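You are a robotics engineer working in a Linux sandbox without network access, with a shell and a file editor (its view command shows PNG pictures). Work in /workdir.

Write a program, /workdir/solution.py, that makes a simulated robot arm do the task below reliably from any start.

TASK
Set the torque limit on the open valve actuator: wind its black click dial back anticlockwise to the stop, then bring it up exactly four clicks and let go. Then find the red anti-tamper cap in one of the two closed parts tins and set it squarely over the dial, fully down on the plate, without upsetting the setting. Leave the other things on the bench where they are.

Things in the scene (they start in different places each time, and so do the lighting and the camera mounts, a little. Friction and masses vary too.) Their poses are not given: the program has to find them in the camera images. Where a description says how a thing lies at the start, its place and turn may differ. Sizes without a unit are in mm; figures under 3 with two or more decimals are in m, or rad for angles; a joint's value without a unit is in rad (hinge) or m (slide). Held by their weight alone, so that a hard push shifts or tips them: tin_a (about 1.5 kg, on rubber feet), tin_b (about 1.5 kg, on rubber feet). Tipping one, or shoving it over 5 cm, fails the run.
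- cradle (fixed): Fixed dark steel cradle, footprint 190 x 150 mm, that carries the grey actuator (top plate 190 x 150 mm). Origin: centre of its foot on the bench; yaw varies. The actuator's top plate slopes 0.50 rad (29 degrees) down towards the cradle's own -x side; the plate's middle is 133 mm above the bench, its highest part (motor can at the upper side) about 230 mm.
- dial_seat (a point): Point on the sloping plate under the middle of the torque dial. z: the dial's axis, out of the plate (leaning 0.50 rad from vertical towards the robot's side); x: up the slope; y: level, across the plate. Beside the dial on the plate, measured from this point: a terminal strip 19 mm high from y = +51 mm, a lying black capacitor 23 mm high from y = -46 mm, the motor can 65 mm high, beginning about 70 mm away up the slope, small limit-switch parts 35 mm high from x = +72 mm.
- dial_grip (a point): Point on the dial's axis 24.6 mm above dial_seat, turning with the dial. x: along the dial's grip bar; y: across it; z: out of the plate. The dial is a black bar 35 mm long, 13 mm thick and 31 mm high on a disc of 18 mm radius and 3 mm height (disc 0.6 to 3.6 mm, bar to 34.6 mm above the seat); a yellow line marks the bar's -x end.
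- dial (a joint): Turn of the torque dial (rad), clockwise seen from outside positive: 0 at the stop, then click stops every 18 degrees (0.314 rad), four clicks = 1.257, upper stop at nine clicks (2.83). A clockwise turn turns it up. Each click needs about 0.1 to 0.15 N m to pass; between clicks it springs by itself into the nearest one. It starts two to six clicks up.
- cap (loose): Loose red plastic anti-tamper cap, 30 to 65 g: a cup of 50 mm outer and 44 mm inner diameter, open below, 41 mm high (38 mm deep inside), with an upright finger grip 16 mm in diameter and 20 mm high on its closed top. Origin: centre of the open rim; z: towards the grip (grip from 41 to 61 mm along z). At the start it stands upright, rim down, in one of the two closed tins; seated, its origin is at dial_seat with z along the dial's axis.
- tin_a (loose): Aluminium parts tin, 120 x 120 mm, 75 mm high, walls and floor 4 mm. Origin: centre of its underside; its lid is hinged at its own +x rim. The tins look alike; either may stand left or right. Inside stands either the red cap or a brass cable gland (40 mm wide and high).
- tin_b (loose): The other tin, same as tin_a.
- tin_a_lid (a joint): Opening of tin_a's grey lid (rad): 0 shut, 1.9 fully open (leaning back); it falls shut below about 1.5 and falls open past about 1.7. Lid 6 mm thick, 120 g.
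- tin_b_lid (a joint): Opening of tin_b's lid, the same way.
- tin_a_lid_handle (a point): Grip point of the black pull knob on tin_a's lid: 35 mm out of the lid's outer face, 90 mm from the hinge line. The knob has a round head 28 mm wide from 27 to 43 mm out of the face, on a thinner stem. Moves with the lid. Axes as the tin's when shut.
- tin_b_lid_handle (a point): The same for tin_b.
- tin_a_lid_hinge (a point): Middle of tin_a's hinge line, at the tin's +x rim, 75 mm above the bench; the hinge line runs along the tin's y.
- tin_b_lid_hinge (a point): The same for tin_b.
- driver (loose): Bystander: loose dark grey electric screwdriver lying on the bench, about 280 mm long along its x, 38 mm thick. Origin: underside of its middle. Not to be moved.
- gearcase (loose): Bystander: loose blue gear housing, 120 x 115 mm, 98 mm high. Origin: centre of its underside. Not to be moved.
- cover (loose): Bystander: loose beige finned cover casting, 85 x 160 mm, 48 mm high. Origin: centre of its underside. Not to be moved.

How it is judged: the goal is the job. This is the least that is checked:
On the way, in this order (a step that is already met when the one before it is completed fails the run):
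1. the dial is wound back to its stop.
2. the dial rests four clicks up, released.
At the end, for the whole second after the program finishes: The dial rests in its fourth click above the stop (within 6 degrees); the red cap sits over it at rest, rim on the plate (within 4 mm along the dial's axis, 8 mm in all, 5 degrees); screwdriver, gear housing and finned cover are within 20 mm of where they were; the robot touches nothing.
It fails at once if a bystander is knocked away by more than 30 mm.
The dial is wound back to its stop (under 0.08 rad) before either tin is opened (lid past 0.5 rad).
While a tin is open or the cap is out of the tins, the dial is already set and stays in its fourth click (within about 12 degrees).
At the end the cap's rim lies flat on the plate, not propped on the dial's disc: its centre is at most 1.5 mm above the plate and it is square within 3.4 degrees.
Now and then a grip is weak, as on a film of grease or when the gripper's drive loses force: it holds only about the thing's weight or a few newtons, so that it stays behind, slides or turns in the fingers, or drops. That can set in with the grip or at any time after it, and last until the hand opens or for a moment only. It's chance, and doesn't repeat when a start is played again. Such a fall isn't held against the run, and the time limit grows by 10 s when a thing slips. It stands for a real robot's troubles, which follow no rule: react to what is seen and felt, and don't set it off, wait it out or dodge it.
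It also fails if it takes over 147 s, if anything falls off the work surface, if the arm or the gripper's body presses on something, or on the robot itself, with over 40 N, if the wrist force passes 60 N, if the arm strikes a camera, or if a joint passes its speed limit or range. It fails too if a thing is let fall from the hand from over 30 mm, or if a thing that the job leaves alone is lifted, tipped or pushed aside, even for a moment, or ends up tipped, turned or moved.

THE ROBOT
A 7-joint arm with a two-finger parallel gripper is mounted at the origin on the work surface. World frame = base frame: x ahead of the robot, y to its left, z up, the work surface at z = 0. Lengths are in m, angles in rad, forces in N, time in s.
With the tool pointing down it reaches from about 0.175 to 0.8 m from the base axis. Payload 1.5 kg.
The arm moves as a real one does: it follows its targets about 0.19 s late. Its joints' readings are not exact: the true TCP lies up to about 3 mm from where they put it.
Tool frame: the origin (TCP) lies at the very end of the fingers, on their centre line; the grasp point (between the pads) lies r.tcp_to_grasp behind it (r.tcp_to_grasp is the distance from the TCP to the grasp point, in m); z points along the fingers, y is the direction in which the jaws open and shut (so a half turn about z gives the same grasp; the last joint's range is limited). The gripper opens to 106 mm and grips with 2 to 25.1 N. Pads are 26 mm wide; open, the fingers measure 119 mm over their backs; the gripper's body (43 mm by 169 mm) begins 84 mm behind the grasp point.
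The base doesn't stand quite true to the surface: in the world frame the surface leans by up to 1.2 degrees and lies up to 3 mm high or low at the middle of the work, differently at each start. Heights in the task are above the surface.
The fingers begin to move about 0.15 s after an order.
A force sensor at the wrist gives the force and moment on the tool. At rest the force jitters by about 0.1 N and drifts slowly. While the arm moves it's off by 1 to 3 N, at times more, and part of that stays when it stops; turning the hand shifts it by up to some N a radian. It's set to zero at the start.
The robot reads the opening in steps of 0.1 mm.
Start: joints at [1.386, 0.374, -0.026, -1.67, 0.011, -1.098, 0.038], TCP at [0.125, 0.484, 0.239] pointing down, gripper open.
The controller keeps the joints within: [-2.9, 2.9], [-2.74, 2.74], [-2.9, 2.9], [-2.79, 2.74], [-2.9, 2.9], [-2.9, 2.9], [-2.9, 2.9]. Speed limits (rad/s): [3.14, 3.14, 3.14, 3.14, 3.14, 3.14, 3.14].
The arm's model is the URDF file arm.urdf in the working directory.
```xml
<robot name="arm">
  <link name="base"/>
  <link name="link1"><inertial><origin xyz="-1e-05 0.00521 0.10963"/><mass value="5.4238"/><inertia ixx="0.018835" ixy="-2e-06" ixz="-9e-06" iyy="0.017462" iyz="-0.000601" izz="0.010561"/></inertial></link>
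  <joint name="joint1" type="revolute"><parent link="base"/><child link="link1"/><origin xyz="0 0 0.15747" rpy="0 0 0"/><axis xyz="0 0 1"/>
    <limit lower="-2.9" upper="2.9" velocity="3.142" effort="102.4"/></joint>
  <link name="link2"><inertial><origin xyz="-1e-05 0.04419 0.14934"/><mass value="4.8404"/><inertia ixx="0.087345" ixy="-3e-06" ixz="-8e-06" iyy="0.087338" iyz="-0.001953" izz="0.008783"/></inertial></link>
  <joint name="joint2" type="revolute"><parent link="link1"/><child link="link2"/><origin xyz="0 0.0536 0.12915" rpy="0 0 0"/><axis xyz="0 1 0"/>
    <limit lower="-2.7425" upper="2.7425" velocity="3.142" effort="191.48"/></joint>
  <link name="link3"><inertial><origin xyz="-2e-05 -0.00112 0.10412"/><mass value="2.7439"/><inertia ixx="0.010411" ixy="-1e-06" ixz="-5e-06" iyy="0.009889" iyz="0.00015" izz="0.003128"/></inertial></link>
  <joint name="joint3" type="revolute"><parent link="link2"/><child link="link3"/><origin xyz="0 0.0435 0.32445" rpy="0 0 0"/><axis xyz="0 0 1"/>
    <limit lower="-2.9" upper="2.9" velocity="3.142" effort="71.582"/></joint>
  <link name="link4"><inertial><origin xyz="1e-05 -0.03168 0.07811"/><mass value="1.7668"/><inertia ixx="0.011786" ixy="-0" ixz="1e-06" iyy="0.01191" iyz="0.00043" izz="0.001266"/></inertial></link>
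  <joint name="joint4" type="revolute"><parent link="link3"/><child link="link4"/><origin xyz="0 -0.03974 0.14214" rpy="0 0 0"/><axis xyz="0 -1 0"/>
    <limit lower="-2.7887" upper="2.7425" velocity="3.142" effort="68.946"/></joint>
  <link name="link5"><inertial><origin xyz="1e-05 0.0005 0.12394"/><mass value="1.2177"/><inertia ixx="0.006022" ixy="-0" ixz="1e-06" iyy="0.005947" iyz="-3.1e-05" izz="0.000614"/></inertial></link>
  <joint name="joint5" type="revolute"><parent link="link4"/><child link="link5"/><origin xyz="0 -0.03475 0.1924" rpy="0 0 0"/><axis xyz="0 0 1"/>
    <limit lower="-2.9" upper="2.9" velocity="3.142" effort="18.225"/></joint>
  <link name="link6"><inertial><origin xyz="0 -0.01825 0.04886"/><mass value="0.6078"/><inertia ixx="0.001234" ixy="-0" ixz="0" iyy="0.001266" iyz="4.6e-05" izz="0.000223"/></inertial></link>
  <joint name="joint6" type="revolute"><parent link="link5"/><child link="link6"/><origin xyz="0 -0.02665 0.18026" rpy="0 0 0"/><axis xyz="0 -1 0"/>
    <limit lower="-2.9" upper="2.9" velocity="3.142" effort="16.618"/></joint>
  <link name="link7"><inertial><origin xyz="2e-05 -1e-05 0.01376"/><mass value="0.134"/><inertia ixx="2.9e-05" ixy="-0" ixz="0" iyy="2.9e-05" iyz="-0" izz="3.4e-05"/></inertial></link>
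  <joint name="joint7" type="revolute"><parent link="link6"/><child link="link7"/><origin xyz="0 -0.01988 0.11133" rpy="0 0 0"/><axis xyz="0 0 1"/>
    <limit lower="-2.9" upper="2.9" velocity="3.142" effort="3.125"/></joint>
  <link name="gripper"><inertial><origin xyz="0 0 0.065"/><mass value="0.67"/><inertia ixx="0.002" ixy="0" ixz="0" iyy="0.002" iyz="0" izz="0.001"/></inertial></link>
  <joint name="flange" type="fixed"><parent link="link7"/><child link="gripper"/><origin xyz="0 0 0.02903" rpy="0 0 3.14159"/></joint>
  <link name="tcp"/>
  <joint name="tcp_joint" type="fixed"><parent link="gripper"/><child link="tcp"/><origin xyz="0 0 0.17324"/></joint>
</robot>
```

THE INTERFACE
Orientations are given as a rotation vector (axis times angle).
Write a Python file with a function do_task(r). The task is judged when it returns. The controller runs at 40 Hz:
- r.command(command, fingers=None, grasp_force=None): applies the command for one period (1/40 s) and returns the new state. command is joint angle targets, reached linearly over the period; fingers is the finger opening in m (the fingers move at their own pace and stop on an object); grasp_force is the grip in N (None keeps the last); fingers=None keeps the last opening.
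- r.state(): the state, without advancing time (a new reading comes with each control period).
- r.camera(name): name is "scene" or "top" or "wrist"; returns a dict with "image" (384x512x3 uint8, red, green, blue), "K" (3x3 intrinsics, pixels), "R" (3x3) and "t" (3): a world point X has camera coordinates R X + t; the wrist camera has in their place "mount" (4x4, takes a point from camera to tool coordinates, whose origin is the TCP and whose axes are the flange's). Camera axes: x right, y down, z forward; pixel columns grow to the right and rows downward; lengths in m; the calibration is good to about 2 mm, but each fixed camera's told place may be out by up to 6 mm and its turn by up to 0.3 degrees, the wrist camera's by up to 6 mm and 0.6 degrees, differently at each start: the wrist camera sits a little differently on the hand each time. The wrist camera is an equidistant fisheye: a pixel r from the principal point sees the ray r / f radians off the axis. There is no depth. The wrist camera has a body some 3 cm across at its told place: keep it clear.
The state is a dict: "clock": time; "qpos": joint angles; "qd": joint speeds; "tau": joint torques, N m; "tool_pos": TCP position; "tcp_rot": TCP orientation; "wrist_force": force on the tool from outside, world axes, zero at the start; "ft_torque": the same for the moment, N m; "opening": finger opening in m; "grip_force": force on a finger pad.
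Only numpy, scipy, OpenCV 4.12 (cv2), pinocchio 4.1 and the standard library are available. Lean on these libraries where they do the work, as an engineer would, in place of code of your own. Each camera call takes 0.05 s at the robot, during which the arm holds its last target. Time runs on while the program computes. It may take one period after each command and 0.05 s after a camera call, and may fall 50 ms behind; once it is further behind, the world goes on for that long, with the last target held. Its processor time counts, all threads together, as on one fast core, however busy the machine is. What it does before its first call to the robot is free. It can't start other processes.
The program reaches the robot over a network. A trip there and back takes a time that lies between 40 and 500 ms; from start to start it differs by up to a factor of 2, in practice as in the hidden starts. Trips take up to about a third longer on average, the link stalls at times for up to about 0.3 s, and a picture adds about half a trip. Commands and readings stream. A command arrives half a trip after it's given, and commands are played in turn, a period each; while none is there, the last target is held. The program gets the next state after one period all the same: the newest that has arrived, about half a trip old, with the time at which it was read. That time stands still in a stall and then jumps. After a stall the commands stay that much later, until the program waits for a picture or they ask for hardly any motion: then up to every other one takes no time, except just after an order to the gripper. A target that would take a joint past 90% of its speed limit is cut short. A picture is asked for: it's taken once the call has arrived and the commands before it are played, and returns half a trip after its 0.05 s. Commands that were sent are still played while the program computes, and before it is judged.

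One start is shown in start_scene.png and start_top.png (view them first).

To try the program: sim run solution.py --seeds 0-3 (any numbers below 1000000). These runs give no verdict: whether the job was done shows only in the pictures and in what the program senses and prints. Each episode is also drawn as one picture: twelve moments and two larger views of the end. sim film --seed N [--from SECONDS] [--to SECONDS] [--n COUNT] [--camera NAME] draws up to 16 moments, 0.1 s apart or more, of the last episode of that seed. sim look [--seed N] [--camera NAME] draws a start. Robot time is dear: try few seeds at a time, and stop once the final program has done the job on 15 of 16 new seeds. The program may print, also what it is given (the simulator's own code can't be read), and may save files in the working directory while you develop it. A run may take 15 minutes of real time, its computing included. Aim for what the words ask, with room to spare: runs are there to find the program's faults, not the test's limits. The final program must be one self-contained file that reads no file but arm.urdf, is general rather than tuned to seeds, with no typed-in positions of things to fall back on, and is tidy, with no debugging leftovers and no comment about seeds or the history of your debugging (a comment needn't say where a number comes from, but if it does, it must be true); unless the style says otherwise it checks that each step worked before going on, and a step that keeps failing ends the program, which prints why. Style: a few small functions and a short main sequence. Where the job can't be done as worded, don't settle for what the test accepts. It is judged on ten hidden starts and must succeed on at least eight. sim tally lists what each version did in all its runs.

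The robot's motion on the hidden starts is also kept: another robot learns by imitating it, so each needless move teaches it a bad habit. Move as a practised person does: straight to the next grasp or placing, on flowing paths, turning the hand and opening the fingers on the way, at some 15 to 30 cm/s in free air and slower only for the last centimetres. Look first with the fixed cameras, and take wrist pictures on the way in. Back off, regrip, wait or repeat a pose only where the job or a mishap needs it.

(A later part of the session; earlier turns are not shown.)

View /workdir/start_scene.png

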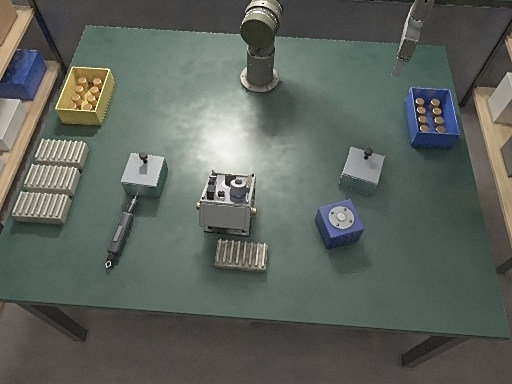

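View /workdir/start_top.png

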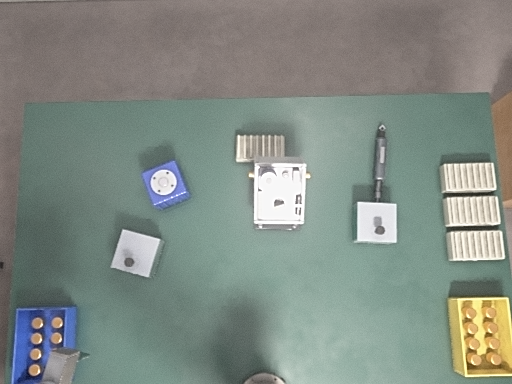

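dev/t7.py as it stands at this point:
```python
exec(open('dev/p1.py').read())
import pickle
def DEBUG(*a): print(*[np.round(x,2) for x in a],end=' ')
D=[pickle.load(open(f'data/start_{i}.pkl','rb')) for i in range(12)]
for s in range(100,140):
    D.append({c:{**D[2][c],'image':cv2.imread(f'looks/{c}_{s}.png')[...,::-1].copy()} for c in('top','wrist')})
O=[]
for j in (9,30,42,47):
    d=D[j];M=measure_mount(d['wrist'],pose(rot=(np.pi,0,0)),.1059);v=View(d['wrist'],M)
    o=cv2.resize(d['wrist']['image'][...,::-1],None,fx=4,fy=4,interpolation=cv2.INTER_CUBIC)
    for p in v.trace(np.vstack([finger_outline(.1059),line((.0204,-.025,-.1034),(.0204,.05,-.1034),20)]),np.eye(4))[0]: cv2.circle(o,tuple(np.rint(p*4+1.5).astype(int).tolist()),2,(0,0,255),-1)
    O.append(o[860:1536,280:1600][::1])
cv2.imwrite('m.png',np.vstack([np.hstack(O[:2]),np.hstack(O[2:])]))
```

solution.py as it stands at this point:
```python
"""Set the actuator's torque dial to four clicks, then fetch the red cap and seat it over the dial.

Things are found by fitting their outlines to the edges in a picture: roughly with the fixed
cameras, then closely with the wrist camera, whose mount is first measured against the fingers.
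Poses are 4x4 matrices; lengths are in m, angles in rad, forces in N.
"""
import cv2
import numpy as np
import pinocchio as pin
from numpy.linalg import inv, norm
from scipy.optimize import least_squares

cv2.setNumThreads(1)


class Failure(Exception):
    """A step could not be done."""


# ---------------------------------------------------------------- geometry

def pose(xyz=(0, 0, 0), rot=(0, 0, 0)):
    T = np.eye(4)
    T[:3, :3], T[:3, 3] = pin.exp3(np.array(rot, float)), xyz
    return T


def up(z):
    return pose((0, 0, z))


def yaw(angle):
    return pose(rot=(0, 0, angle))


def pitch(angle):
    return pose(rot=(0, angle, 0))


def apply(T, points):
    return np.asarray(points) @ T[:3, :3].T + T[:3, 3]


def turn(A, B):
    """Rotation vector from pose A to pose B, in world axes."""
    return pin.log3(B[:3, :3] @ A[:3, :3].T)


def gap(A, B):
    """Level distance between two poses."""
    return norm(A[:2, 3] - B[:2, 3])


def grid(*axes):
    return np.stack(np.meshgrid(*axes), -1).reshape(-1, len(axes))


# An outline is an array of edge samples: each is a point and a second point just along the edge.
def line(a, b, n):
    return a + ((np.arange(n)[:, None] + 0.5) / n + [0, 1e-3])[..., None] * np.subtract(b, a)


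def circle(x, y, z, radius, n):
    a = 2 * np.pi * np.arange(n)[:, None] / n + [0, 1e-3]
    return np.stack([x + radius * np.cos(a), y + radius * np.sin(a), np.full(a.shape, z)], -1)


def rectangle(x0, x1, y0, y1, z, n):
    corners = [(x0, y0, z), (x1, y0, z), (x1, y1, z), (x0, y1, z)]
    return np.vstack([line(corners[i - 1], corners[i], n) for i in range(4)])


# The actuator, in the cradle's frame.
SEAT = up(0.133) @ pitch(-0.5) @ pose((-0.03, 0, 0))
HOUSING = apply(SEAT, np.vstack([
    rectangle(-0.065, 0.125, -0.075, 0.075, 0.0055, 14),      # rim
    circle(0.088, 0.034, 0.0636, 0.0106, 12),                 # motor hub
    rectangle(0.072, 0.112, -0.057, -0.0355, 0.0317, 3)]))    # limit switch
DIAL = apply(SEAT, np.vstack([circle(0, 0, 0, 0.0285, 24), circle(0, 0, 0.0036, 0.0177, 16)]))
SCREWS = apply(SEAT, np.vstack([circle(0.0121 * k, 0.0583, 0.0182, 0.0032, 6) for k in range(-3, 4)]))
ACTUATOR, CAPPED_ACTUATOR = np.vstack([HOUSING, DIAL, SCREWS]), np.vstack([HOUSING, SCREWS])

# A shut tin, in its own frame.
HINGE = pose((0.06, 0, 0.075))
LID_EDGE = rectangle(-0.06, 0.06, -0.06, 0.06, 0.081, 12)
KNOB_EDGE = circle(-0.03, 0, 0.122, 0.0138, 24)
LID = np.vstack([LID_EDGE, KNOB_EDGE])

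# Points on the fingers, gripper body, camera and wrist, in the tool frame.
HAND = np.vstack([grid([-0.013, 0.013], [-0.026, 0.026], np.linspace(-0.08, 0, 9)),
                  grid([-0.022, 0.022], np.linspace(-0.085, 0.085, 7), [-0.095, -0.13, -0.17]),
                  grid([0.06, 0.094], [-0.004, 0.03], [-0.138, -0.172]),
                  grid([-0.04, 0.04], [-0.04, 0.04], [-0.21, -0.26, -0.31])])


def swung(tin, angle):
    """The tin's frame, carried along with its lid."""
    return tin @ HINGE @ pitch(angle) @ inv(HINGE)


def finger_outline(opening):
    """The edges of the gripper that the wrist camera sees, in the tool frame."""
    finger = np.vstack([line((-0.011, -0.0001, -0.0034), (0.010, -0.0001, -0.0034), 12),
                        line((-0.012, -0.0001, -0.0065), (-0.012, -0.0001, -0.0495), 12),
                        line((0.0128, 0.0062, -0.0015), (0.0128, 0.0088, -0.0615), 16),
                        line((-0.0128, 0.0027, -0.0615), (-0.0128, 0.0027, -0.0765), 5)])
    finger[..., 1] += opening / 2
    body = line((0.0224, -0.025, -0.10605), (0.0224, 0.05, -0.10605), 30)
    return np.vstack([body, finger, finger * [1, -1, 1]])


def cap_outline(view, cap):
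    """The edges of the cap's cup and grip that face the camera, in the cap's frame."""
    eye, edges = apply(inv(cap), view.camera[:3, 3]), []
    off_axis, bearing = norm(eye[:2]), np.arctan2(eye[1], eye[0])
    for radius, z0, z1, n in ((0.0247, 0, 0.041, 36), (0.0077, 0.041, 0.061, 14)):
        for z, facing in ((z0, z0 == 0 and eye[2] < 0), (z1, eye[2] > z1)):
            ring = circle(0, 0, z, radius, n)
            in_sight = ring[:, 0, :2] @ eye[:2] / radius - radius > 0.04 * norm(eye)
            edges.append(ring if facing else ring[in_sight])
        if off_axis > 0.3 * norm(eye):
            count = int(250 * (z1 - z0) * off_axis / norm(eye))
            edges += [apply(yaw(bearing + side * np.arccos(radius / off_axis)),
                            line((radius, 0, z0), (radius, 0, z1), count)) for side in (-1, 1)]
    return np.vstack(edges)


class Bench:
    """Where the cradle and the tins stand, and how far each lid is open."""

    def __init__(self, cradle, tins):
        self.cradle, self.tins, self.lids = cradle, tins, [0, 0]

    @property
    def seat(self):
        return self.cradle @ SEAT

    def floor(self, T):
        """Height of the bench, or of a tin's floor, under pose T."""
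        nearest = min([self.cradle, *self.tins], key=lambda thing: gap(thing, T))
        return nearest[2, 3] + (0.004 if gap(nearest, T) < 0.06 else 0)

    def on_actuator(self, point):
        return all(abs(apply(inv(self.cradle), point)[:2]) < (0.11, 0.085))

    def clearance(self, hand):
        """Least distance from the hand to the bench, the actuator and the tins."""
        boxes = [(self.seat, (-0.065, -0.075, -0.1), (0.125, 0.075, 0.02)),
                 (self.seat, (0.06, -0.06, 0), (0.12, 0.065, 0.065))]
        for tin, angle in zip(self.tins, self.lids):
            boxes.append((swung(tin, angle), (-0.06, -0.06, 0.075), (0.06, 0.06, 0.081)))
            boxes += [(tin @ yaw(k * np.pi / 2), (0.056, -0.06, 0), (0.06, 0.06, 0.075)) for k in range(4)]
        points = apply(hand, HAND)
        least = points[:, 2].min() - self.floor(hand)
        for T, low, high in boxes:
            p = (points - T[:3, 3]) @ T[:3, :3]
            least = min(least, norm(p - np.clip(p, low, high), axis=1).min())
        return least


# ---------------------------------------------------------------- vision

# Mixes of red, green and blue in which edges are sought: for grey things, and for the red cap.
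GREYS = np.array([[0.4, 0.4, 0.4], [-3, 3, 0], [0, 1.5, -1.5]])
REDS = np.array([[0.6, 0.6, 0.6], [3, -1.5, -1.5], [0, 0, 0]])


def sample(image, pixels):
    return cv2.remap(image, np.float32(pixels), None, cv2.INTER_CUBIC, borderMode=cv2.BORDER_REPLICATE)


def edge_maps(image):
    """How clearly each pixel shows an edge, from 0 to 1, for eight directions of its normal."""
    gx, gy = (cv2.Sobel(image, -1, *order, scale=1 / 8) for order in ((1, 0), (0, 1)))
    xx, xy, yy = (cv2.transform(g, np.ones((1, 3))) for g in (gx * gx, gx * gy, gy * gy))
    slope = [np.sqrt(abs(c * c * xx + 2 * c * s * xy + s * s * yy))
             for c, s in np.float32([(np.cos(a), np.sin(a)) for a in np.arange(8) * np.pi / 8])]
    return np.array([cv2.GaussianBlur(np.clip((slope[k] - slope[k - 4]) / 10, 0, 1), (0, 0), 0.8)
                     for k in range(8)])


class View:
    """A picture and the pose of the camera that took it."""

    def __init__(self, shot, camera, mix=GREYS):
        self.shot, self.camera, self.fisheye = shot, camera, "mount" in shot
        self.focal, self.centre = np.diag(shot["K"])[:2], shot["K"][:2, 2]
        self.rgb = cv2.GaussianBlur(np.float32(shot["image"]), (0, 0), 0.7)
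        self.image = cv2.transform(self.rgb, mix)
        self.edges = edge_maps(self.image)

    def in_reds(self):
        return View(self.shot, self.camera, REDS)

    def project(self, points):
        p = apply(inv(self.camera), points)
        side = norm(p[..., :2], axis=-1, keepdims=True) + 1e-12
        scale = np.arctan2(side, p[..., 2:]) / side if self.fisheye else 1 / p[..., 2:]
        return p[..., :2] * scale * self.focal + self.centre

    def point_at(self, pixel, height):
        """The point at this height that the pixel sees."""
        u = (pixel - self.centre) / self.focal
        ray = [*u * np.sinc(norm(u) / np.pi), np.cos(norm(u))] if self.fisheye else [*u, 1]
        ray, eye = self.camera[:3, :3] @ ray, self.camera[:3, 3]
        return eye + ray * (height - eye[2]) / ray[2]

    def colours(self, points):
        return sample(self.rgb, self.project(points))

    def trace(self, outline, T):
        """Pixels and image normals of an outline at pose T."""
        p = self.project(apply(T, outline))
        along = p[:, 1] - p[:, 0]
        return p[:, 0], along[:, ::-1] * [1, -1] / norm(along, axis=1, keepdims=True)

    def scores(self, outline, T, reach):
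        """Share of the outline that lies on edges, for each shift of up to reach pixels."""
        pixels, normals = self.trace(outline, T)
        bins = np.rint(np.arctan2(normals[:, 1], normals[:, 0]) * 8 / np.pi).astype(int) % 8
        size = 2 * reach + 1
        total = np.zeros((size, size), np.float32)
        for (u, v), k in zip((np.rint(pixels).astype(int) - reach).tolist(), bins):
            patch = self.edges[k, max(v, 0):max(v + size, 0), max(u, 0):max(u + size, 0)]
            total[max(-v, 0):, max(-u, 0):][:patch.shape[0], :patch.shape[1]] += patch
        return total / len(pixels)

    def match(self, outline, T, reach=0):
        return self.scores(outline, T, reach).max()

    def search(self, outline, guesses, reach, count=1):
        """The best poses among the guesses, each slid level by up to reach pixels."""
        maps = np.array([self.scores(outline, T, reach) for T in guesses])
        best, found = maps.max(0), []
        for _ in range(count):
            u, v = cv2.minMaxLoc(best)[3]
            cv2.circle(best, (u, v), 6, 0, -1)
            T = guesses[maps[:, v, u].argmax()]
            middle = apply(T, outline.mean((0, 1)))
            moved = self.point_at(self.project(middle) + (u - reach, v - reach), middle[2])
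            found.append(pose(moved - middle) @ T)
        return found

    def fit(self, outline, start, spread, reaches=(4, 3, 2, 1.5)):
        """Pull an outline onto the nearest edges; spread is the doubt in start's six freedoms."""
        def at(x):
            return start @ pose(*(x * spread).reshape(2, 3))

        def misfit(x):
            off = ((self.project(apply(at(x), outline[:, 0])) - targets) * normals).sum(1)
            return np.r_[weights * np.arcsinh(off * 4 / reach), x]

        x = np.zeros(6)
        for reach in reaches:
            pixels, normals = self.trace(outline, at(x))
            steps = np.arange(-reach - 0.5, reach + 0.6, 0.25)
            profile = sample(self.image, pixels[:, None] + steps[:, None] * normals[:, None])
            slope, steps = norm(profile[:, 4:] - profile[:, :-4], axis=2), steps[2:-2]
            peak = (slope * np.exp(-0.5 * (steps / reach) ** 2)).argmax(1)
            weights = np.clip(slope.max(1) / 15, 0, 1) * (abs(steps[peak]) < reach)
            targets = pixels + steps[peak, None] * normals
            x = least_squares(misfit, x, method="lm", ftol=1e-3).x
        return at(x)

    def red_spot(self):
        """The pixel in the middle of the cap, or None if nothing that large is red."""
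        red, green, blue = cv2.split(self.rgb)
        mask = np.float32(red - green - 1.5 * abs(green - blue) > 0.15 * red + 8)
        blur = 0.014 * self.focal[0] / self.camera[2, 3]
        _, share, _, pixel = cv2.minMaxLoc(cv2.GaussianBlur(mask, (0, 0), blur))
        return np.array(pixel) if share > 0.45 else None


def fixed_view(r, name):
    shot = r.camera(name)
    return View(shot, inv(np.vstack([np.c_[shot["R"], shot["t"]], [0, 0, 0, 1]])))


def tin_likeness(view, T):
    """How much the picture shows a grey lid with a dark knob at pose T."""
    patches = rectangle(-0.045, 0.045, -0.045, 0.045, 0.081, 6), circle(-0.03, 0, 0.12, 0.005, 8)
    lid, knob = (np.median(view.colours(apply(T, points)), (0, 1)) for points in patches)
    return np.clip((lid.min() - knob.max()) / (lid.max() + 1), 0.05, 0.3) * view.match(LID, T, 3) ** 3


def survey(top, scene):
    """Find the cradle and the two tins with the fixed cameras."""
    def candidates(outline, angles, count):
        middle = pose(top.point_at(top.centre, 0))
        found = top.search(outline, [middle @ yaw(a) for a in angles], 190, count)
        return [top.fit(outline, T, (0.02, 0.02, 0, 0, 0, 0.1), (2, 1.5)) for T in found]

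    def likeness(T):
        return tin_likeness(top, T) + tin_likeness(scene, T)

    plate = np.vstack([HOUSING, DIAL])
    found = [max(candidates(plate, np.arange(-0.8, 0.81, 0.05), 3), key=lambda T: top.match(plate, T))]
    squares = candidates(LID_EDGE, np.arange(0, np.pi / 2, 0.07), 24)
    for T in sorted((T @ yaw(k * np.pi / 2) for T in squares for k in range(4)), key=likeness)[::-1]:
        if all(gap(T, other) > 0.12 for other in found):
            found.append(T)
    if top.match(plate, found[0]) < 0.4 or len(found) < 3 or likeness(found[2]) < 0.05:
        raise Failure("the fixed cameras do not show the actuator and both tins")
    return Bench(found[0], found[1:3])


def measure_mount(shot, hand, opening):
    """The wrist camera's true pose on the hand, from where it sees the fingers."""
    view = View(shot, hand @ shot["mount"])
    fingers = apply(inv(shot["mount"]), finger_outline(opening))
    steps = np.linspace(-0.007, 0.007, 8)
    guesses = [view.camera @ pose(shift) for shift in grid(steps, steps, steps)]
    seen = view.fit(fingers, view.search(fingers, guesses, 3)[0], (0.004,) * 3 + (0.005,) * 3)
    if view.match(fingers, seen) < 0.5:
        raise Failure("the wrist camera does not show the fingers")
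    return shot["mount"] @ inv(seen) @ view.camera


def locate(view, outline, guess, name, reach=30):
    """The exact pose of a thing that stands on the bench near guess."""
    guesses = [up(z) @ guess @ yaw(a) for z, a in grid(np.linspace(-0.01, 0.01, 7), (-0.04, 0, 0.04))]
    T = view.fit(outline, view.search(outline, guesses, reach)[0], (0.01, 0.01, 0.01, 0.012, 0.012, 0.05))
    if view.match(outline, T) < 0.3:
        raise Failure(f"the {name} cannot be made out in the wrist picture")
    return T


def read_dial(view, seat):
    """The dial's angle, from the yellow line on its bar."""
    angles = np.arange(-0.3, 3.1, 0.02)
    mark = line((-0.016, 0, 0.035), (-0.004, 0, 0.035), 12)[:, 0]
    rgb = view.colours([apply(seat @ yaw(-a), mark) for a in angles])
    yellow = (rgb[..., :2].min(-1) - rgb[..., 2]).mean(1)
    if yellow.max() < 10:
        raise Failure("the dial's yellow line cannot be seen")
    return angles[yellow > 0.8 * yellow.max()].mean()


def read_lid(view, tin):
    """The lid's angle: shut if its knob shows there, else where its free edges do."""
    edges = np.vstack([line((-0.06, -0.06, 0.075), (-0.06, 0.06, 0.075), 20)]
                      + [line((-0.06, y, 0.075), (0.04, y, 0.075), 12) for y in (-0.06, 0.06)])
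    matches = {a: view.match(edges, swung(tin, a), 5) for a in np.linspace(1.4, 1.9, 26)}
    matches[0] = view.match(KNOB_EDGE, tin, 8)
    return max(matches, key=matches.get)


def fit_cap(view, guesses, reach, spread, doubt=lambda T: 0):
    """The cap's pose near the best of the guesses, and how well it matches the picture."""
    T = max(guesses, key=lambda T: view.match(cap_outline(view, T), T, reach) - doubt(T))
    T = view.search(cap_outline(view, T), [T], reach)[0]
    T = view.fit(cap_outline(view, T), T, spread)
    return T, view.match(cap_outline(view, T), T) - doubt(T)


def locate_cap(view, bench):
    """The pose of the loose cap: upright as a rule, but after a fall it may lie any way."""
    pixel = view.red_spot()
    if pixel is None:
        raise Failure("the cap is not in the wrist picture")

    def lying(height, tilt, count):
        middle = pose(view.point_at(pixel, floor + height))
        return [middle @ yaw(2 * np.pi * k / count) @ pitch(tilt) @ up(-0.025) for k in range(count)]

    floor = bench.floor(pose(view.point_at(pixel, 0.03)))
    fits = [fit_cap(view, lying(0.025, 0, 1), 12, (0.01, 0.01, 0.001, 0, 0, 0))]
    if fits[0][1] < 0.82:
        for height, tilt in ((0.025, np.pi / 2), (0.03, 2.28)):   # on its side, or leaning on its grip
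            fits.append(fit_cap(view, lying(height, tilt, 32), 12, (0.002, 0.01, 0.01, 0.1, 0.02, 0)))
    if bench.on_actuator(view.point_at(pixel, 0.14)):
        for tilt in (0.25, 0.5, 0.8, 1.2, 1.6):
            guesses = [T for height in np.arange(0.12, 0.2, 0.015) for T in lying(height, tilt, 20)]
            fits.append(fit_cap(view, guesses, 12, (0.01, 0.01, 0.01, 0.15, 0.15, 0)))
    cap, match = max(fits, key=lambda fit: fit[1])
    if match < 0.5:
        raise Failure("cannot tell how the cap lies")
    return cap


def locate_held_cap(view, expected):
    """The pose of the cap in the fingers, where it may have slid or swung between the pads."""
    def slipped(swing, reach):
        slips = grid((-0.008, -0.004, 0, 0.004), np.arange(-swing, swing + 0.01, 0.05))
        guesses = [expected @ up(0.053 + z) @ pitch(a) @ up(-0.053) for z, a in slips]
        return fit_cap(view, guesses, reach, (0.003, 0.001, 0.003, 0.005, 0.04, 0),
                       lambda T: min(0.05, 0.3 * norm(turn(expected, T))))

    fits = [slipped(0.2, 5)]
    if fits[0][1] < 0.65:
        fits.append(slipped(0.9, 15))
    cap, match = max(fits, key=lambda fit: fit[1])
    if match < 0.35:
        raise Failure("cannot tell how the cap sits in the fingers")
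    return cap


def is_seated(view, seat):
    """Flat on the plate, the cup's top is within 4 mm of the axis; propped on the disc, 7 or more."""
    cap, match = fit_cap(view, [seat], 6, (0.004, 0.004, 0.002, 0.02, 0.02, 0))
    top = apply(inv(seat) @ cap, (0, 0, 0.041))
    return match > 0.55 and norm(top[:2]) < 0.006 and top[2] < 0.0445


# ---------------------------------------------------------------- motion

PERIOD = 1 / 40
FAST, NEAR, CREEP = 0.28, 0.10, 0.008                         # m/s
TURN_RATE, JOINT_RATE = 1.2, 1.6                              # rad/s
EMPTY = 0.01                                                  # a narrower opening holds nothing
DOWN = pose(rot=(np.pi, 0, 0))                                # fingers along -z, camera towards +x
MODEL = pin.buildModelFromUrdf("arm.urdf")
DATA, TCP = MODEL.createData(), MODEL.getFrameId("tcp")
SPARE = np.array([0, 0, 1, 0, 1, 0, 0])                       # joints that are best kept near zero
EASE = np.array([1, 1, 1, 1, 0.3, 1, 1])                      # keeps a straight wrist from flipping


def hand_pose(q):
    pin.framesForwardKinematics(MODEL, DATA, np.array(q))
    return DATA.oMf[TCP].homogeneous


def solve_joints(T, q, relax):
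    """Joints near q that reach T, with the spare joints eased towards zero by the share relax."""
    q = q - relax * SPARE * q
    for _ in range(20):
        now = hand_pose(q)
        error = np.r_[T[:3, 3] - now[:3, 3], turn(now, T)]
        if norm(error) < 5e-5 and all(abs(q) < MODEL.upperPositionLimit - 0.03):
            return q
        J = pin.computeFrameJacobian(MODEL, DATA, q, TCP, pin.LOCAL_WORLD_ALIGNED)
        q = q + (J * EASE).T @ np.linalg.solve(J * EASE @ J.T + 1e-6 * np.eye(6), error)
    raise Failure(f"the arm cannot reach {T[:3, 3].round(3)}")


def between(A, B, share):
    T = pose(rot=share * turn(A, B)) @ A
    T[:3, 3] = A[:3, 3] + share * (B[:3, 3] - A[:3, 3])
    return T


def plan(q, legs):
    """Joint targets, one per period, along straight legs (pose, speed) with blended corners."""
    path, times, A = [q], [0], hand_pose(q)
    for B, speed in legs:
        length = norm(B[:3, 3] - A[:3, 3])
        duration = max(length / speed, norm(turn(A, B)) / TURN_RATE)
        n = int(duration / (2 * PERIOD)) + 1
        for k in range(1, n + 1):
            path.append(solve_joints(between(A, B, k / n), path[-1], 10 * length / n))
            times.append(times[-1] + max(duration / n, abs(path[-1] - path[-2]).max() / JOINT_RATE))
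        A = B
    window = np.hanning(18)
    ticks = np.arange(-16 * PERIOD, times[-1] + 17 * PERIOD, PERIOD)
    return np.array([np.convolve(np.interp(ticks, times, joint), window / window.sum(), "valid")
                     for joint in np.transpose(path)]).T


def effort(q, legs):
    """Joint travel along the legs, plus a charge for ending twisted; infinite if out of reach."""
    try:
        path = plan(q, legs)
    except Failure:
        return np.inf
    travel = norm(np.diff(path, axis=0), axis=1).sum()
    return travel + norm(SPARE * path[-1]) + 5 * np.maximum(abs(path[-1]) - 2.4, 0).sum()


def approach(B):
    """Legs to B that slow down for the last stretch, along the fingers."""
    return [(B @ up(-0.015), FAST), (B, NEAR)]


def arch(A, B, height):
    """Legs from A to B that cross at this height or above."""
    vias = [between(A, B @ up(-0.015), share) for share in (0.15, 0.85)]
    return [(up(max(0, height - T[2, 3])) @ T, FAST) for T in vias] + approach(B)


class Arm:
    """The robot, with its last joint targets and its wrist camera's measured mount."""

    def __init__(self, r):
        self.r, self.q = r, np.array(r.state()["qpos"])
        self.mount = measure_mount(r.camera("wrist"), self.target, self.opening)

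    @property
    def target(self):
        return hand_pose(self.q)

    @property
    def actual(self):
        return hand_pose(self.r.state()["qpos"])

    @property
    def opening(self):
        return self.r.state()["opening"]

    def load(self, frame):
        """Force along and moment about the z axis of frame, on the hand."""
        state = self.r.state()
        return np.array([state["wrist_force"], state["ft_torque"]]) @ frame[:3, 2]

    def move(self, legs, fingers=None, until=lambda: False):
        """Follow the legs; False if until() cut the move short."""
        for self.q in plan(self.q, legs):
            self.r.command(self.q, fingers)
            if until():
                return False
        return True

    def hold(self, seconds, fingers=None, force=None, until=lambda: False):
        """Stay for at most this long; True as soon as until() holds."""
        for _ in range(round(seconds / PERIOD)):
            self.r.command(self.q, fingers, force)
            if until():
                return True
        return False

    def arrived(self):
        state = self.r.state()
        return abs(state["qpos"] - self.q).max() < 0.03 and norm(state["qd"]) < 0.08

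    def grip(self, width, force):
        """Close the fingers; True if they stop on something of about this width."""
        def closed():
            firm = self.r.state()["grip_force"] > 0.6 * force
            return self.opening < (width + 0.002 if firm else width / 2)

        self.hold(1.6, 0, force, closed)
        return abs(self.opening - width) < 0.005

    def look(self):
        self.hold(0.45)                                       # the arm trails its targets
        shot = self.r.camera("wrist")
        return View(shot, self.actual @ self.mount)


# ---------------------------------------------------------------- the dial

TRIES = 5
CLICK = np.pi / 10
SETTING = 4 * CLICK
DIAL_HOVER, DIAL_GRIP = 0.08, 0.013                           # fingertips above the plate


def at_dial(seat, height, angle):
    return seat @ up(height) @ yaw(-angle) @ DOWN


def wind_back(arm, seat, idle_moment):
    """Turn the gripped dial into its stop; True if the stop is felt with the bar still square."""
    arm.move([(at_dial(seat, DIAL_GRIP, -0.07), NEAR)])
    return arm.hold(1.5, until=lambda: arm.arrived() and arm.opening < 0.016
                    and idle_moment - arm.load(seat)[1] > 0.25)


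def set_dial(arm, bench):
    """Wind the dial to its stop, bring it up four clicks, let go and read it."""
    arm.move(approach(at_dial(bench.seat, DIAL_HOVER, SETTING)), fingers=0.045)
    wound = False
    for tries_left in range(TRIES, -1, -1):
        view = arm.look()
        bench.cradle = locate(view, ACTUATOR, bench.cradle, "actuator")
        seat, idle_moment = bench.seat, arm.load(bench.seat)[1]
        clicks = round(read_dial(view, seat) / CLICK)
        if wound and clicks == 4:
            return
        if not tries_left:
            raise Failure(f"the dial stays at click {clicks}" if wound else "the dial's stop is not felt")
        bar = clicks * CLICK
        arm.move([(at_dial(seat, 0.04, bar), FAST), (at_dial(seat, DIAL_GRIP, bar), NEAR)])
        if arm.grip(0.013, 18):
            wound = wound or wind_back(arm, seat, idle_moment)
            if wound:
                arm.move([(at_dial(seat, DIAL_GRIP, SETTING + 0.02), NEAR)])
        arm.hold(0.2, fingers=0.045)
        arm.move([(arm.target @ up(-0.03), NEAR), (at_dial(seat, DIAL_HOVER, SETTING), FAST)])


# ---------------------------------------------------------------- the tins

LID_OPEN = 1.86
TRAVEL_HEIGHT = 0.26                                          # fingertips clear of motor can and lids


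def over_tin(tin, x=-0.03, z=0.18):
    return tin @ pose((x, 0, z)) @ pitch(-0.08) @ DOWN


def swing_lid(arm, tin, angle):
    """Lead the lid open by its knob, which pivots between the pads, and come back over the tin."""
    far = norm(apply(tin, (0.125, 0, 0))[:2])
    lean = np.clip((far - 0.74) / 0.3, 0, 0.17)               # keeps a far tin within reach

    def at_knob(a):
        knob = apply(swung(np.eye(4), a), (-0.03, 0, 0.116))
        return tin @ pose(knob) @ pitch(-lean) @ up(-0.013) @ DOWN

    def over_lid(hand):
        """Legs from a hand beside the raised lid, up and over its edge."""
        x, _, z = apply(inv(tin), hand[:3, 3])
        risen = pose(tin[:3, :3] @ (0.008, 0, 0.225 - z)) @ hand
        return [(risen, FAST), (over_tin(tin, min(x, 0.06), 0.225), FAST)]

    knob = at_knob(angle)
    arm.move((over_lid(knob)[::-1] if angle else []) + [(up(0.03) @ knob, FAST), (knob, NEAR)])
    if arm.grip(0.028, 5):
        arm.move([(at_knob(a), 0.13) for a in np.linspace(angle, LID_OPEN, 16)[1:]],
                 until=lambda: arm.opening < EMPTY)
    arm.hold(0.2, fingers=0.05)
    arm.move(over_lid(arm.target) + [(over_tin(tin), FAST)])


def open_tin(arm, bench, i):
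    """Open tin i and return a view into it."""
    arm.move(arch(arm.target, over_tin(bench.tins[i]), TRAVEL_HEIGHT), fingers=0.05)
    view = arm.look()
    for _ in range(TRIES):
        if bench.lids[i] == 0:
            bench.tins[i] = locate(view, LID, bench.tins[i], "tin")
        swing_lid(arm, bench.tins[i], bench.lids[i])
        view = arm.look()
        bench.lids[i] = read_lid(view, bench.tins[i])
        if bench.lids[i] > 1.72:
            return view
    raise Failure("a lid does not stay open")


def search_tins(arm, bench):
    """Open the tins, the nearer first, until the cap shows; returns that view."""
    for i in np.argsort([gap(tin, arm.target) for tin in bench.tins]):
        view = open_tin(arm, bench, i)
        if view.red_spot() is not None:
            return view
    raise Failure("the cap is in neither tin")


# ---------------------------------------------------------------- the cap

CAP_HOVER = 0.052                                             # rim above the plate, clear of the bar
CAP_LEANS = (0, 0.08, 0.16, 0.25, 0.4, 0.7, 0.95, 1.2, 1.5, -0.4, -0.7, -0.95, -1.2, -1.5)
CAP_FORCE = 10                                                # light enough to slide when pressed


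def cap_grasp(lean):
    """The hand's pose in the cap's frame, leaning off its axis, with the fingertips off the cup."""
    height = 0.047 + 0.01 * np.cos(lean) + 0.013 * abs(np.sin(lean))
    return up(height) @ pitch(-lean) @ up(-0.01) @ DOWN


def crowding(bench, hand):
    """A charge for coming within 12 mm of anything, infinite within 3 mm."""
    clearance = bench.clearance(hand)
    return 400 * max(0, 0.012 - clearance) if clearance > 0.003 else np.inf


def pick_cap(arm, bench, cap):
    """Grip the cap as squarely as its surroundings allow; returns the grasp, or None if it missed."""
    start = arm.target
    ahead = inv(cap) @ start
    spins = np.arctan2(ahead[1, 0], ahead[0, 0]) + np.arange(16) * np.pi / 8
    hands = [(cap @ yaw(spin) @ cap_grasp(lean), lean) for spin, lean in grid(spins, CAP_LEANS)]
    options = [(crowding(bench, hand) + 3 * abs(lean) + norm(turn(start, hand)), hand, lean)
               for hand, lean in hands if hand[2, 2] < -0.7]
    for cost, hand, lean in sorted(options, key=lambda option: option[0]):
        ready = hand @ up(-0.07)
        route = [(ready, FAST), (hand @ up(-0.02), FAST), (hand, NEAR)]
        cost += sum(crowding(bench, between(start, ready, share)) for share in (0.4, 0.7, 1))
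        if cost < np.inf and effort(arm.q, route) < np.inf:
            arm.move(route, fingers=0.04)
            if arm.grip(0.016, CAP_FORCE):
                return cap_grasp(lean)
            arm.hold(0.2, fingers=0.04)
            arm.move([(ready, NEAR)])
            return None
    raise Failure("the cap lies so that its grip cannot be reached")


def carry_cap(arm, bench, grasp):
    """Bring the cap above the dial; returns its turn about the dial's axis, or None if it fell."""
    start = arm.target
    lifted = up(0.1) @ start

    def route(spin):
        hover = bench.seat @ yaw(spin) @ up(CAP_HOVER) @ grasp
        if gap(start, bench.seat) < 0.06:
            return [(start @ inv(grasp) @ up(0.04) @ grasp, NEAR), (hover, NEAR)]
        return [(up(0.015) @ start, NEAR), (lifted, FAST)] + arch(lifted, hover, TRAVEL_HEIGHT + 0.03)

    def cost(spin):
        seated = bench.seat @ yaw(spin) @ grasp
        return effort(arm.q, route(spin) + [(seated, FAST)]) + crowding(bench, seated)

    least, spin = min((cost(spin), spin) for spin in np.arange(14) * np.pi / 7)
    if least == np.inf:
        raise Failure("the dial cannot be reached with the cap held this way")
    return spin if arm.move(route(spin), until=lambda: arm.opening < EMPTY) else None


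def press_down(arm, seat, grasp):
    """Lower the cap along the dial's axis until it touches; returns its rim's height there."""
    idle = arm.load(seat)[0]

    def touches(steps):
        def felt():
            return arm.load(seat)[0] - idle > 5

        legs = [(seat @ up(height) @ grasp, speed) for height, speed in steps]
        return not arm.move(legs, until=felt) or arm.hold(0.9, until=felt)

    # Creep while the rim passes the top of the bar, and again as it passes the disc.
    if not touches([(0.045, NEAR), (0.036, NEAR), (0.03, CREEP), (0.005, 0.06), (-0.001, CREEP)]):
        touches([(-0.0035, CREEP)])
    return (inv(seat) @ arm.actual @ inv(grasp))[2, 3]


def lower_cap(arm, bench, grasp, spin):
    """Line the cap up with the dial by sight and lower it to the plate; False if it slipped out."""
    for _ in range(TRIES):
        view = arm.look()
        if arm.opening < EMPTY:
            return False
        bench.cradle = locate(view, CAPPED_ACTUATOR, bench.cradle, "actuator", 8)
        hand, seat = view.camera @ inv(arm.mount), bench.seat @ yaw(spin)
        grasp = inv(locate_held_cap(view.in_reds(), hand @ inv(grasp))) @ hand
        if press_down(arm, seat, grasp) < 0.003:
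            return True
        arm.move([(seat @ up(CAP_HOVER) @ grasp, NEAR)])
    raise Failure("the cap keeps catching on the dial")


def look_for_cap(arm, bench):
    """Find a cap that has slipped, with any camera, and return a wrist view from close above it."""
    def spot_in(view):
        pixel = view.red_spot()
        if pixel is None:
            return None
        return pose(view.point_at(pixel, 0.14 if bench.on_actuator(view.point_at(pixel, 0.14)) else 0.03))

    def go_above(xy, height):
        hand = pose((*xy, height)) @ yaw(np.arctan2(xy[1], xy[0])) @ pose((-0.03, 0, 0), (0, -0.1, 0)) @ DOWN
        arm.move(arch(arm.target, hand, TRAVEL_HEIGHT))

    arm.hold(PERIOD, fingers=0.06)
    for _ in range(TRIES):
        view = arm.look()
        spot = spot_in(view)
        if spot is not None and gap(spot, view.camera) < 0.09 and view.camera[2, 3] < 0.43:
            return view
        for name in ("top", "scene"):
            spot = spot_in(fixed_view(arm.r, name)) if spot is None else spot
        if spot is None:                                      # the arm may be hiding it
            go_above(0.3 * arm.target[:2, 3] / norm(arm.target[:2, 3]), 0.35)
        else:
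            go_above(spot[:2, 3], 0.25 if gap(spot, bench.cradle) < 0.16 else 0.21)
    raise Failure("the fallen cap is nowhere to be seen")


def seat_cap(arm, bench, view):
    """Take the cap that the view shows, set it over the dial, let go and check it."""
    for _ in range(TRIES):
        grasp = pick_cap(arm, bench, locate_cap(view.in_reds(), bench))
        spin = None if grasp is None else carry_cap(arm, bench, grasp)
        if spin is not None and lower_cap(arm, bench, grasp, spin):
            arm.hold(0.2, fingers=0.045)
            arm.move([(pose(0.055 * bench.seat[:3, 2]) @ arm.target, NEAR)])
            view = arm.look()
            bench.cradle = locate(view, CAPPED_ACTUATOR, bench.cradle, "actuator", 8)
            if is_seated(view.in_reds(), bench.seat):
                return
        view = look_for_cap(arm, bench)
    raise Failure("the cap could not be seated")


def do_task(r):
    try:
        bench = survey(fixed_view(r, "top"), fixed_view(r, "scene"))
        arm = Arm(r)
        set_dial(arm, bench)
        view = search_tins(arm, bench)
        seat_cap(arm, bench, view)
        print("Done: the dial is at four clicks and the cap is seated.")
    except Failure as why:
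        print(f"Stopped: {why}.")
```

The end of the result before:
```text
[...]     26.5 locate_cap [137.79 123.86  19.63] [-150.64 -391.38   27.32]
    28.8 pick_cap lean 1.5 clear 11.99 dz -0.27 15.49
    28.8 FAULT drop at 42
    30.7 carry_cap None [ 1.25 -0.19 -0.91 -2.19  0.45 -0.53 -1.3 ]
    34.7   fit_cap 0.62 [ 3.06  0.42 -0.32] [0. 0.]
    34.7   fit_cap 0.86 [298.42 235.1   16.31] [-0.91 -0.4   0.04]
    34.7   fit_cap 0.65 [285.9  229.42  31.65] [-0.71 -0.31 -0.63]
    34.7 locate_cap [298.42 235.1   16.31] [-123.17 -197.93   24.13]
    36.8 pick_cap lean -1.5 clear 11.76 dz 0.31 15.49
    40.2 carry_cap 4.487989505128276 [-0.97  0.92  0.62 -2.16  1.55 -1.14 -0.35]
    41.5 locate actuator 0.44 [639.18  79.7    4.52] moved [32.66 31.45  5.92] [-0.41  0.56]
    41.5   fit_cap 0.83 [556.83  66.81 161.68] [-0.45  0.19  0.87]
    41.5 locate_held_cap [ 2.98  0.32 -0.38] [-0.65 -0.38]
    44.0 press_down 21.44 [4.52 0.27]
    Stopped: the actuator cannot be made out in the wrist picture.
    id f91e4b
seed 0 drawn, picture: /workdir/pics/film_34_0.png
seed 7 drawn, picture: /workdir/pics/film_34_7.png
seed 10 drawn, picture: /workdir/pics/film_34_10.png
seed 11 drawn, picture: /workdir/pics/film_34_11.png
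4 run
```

```bash
cd /workdir; python3 - <<'E'
s=open('solution.py').read()
def rep(a,b,n=1):
    global s
    assert s.count(a)==n,(s.count(a),a); s=s.replace(a,b)
def block(a,b,new):
    global s
    i=s.index(a);j=s.index(b,i);s=s[:i]+new+s[j:]
block("def locate(view","def read_dial",'''def locate(view, outline, guess, name, within=0.028):
    """The exact pose of a thing that stands on the bench within this distance of guess."""
    reach = round(within * view.focal[0] / norm(view.camera[:3, 3] - apply(guess, outline.mean((0, 1)))))
    guesses = [up(z) @ guess @ yaw(a) for z, a in grid(np.linspace(-0.012, 0.012, 7), (-0.04, 0, 0.04))]
    T = view.fit(outline, view.search(outline, guesses, reach)[0], (0.01, 0.01, 0.01, 0.012, 0.012, 0.05))
    if view.match(outline, T) < 0.35 or gap(T, guess) > 1.5 * within:
        raise Failure(f"the {name} cannot be made out in the wrist picture")
    return T


''')
rep('"actuator", 8)','"actuator", 0.008)',2)
rep("(0, 0.08, 0.16, 0.25, 0.4, 0.7, 0.95, 1.2, 1.5, -0.4, -0.7, -0.95, -1.2, -1.5)","(0, 0.08, 0.16, 0.25, 0.4, 0.6, 0.8, 0.95, -0.2, -0.4, -0.6, -0.8, -0.95)")
rep('''    return match > 0.55 and norm(top[:2]) < 0.006''','''    return match > 0.55 and norm(top[:2]) < 0.0056''')
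rep("Flat on the plate, the cup's top is within 4 mm of the axis; propped on the disc, 7 or more.","Flat on the plate, the cup's top is at most 4 mm off the axis; propped on the disc, 6 or more.")
open('solution.py','w').write(s)
E
python3 - <<'E'
import sys;sys.path.insert(0,'.')
from solution import *
import pickle,glob
D=[pickle.load(open(f'data/start_{i}.pkl','rb')) for i in range(14)]
fx=lambda c:View(c,inv(np.vstack([np.c_[c["R"], c["t"]], [0, 0, 0, 1]])))
print([fx(d[n]).red_spot() for d in D for n in('top','scene')].count(None), 28)
print(sum(fx({**D[0]['top'],'image':cv2.imread(f)[...,::-1].copy()}).red_spot() is None for f in glob.glob('looks/top*')),40)
E
awk 'length>108{print FILENAME": "FNR" "length}' solution.py; sed -n '395,700p' solution.py
```

```text
28 28
40 40
solution.py: 743 109
        raise Failure("cannot tell how the cap sits in the fingers")
    return cap


def is_seated(view, seat):
    """Flat on the plate, the cup's top is at most 4 mm off the axis; propped on the disc, 6 or more."""
    cap, match = fit_cap(view, [seat], 6, (0.004, 0.004, 0.002, 0.02, 0.02, 0))
    top = apply(inv(seat) @ cap, (0, 0, 0.041))
    return match > 0.55 and norm(top[:2]) < 0.0056 and top[2] < 0.0445


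# ---------------------------------------------------------------- motion

PERIOD = 1 / 40
FAST, NEAR, CREEP = 0.28, 0.10, 0.008                         # m/s
TURN_RATE, JOINT_RATE = 1.2, 1.6                              # rad/s
EMPTY = 0.01                                                  # a narrower opening holds nothing
DOWN = pose(rot=(np.pi, 0, 0))                                # fingers along -z, camera towards +x
MODEL = pin.buildModelFromUrdf("arm.urdf")
DATA, TCP = MODEL.createData(), MODEL.getFrameId("tcp")
SPARE = np.array([0, 0, 1, 0, 1, 0, 0])                       # joints that are best kept near zero
EASE = np.array([1, 1, 1, 1, 0.3, 1, 1])                      # keeps a straight wrist from flipping


def hand_pose(q):
    pin.framesForwardKinematics(MODEL, DATA, np.array(q))
    return DATA.oMf[TCP].homogeneous


def solve_joints(T, q, relax):
    """Joints near q that reach T, with the spare joints eased towards zero by the share relax."""
    q = q - relax * SPARE * q
    for _ in range(20):
        now = hand_pose(q)
        error = np.r_[T[:3, 3] - now[:3, 3], turn(now, T)]
        if norm(error) < 5e-5 and all(abs(q) < MODEL.upperPositionLimit - 0.03):
            return q
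        J = pin.computeFrameJacobian(MODEL, DATA, q, TCP, pin.LOCAL_WORLD_ALIGNED)
        q = q + (J * EASE).T @ np.linalg.solve(J * EASE @ J.T + 1e-6 * np.eye(6), error)
    raise Failure(f"the arm cannot reach {T[:3, 3].round(3)}")


def between(A, B, share):
    T = pose(rot=share * turn(A, B)) @ A
    T[:3, 3] = A[:3, 3] + share * (B[:3, 3] - A[:3, 3])
    return T


def plan(q, legs):
    """Joint targets, one per period, along straight legs (pose, speed) with blended corners."""
    path, times, A = [q], [0], hand_pose(q)
    for B, speed in legs:
        length = norm(B[:3, 3] - A[:3, 3])
        duration = max(length / speed, norm(turn(A, B)) / TURN_RATE)
        n = int(duration / (2 * PERIOD)) + 1
        for k in range(1, n + 1):
            path.append(solve_joints(between(A, B, k / n), path[-1], 10 * length / n))
            times.append(times[-1] + max(duration / n, abs(path[-1] - path[-2]).max() / JOINT_RATE))
        A = B
    window = np.hanning(18)
    ticks = np.arange(-16 * PERIOD, times[-1] + 17 * PERIOD, PERIOD)
    return np.array([np.convolve(np.interp(ticks, times, joint), window / window.sum(), "valid")
                     for joint in np.transpose(path)]).T


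def effort(q, legs):
    """Joint travel along the legs, plus a charge for ending twisted; infinite if out of reach."""
    try:
        path = plan(q, legs)
    except Failure:
        return np.inf
    travel = norm(np.diff(path, axis=0), axis=1).sum()
    return travel + norm(SPARE * path[-1]) + 5 * np.maximum(abs(path[-1]) - 2.4, 0).sum()


def approach(B):
    """Legs to B that slow down for the last stretch, along the fingers."""
    return [(B @ up(-0.015), FAST), (B, NEAR)]


def arch(A, B, height):
    """Legs from A to B that cross at this height or above."""
    vias = [between(A, B @ up(-0.015), share) for share in (0.15, 0.85)]
    return [(up(max(0, height - T[2, 3])) @ T, FAST) for T in vias] + approach(B)


class Arm:
    """The robot, with its last joint targets and its wrist camera's measured mount."""

    def __init__(self, r):
        self.r, self.q = r, np.array(r.state()["qpos"])
        self.mount = measure_mount(r.camera("wrist"), self.target, self.opening)

    @property
    def target(self):
        return hand_pose(self.q)

    @property
    def actual(self):
        return hand_pose(self.r.state()["qpos"])

    @property
    def opening(self):
        return self.r.state()["opening"]

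    def load(self, frame):
        """Force along and moment about the z axis of frame, on the hand."""
        state = self.r.state()
        return np.array([state["wrist_force"], state["ft_torque"]]) @ frame[:3, 2]

    def move(self, legs, fingers=None, until=lambda: False):
        """Follow the legs; False if until() cut the move short."""
        for self.q in plan(self.q, legs):
            self.r.command(self.q, fingers)
            if until():
                return False
        return True

    def hold(self, seconds, fingers=None, force=None, until=lambda: False):
        """Stay for at most this long; True as soon as until() holds."""
        for _ in range(round(seconds / PERIOD)):
            self.r.command(self.q, fingers, force)
            if until():
                return True
        return False

    def arrived(self):
        state = self.r.state()
        return abs(state["qpos"] - self.q).max() < 0.03 and norm(state["qd"]) < 0.08

    def grip(self, width, force):
        """Close the fingers; True if they stop on something of about this width."""
        def closed():
            firm = self.r.state()["grip_force"] > 0.6 * force
            return self.opening < (width + 0.002 if firm else width / 2)

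        self.hold(1.6, 0, force, closed)
        return abs(self.opening - width) < 0.005

    def look(self):
        self.hold(0.45)                                       # the arm trails its targets
        shot = self.r.camera("wrist")
        return View(shot, self.actual @ self.mount)


# ---------------------------------------------------------------- the dial

TRIES = 5
CLICK = np.pi / 10
SETTING = 4 * CLICK
DIAL_HOVER, DIAL_GRIP = 0.08, 0.013                           # fingertips above the plate


def at_dial(seat, height, angle):
    return seat @ up(height) @ yaw(-angle) @ DOWN


def wind_back(arm, seat, idle_moment):
    """Turn the gripped dial into its stop; True if the stop is felt with the bar still square."""
    arm.move([(at_dial(seat, DIAL_GRIP, -0.07), NEAR)])
    return arm.hold(1.5, until=lambda: arm.arrived() and arm.opening < 0.016
                    and idle_moment - arm.load(seat)[1] > 0.25)


def set_dial(arm, bench):
    """Wind the dial to its stop, bring it up four clicks, let go and read it."""
    arm.move(approach(at_dial(bench.seat, DIAL_HOVER, SETTING)), fingers=0.045)
    wound = False
    for tries_left in range(TRIES, -1, -1):
        view = arm.look()
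        bench.cradle = locate(view, ACTUATOR, bench.cradle, "actuator")
        seat, idle_moment = bench.seat, arm.load(bench.seat)[1]
        clicks = round(read_dial(view, seat) / CLICK)
        if wound and clicks == 4:
            return
        if not tries_left:
            raise Failure(f"the dial stays at click {clicks}" if wound else "the dial's stop is not felt")
        bar = clicks * CLICK
        arm.move([(at_dial(seat, 0.04, bar), FAST), (at_dial(seat, DIAL_GRIP, bar), NEAR)])
        if arm.grip(0.013, 18):
            wound = wound or wind_back(arm, seat, idle_moment)
            if wound:
                arm.move([(at_dial(seat, DIAL_GRIP, SETTING + 0.02), NEAR)])
        arm.hold(0.2, fingers=0.045)
        arm.move([(arm.target @ up(-0.03), NEAR), (at_dial(seat, DIAL_HOVER, SETTING), FAST)])


# ---------------------------------------------------------------- the tins

LID_OPEN = 1.86
TRAVEL_HEIGHT = 0.26                                          # fingertips clear of motor can and lids


def over_tin(tin, x=-0.03, z=0.18):
    return tin @ pose((x, 0, z)) @ pitch(-0.08) @ DOWN


def swing_lid(arm, tin, angle):
    """Lead the lid open by its knob, which pivots between the pads, and come back over the tin."""
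    far = norm(apply(tin, (0.125, 0, 0))[:2])
    lean = np.clip((far - 0.74) / 0.3, 0, 0.17)               # keeps a far tin within reach

    def at_knob(a):
        knob = apply(swung(np.eye(4), a), (-0.03, 0, 0.116))
        return tin @ pose(knob) @ pitch(-lean) @ up(-0.013) @ DOWN

    def over_lid(hand):
        """Legs from a hand beside the raised lid, up and over its edge."""
        x, _, z = apply(inv(tin), hand[:3, 3])
        risen = pose(tin[:3, :3] @ (0.008, 0, 0.225 - z)) @ hand
        return [(risen, FAST), (over_tin(tin, min(x, 0.06), 0.225), FAST)]

    knob = at_knob(angle)
    arm.move((over_lid(knob)[::-1] if angle else []) + [(up(0.03) @ knob, FAST), (knob, NEAR)])
    if arm.grip(0.028, 5):
        arm.move([(at_knob(a), 0.13) for a in np.linspace(angle, LID_OPEN, 16)[1:]],
                 until=lambda: arm.opening < EMPTY)
    arm.hold(0.2, fingers=0.05)
    arm.move(over_lid(arm.target) + [(over_tin(tin), FAST)])


def open_tin(arm, bench, i):
    """Open tin i and return a view into it."""
    arm.move(arch(arm.target, over_tin(bench.tins[i]), TRAVEL_HEIGHT), fingers=0.05)
    view = arm.look()
    for _ in range(TRIES):
        if bench.lids[i] == 0:
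            bench.tins[i] = locate(view, LID, bench.tins[i], "tin")
        swing_lid(arm, bench.tins[i], bench.lids[i])
        view = arm.look()
        bench.lids[i] = read_lid(view, bench.tins[i])
        if bench.lids[i] > 1.72:
            return view
    raise Failure("a lid does not stay open")


def search_tins(arm, bench):
    """Open the tins, the nearer first, until the cap shows; returns that view."""
    for i in np.argsort([gap(tin, arm.target) for tin in bench.tins]):
        view = open_tin(arm, bench, i)
        if view.red_spot() is not None:
            return view
    raise Failure("the cap is in neither tin")


# ---------------------------------------------------------------- the cap

CAP_HOVER = 0.052                                             # rim above the plate, clear of the bar
CAP_LEANS = (0, 0.08, 0.16, 0.25, 0.4, 0.6, 0.8, 0.95, -0.2, -0.4, -0.6, -0.8, -0.95)
CAP_FORCE = 10                                                # light enough to slide when pressed


def cap_grasp(lean):
    """The hand's pose in the cap's frame, leaning off its axis, with the fingertips off the cup."""
    height = 0.047 + 0.01 * np.cos(lean) + 0.013 * abs(np.sin(lean))
    return up(height) @ pitch(-lean) @ up(-0.01) @ DOWN


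def crowding(bench, hand):
    """A charge for coming within 12 mm of anything, infinite within 3 mm."""
    clearance = bench.clearance(hand)
    return 400 * max(0, 0.012 - clearance) if clearance > 0.003 else np.inf


def pick_cap(arm, bench, cap):
    """Grip the cap as squarely as its surroundings allow; returns the grasp, or None if it missed."""
    start = arm.target
    ahead = inv(cap) @ start
    spins = np.arctan2(ahead[1, 0], ahead[0, 0]) + np.arange(16) * np.pi / 8
    hands = [(cap @ yaw(spin) @ cap_grasp(lean), lean) for spin, lean in grid(spins, CAP_LEANS)]
    options = [(crowding(bench, hand) + 3 * abs(lean) + norm(turn(start, hand)), hand, lean)
               for hand, lean in hands if hand[2, 2] < -0.7]
    for cost, hand, lean in sorted(options, key=lambda option: option[0]):
        ready = hand @ up(-0.07)
        route = [(ready, FAST), (hand @ up(-0.02), FAST), (hand, NEAR)]
        cost += sum(crowding(bench, between(start, ready, share)) for share in (0.4, 0.7, 1))
        if cost < np.inf and effort(arm.q, route) < np.inf:
            arm.move(route, fingers=0.04)
            if arm.grip(0.016, CAP_FORCE):
                return cap_grasp(lean)
            arm.hold(0.2, fingers=0.04)
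            arm.move([(ready, NEAR)])
            return None
    raise Failure("the cap lies so that its grip cannot be reached")


def carry_cap(arm, bench, grasp):
    """Bring the cap above the dial; returns its turn about the dial's axis, or None if it fell."""
    start = arm.target
    lifted = up(0.1) @ start

    def route(spin):
        hover = bench.seat @ yaw(spin) @ up(CAP_HOVER) @ grasp
        if gap(start, bench.seat) < 0.06:
            return [(start @ inv(grasp) @ up(0.04) @ grasp, NEAR), (hover, NEAR)]
        return [(up(0.015) @ start, NEAR), (lifted, FAST)] + arch(lifted, hover, TRAVEL_HEIGHT + 0.03)

    def cost(spin):
        seated = bench.seat @ yaw(spin) @ grasp
        return effort(arm.q, route(spin) + [(seated, FAST)]) + crowding(bench, seated)

    least, spin = min((cost(spin), spin) for spin in np.arange(14) * np.pi / 7)
    if least == np.inf:
        raise Failure("the dial cannot be reached with the cap held this way")
    return spin if arm.move(route(spin), until=lambda: arm.opening < EMPTY) else None
```

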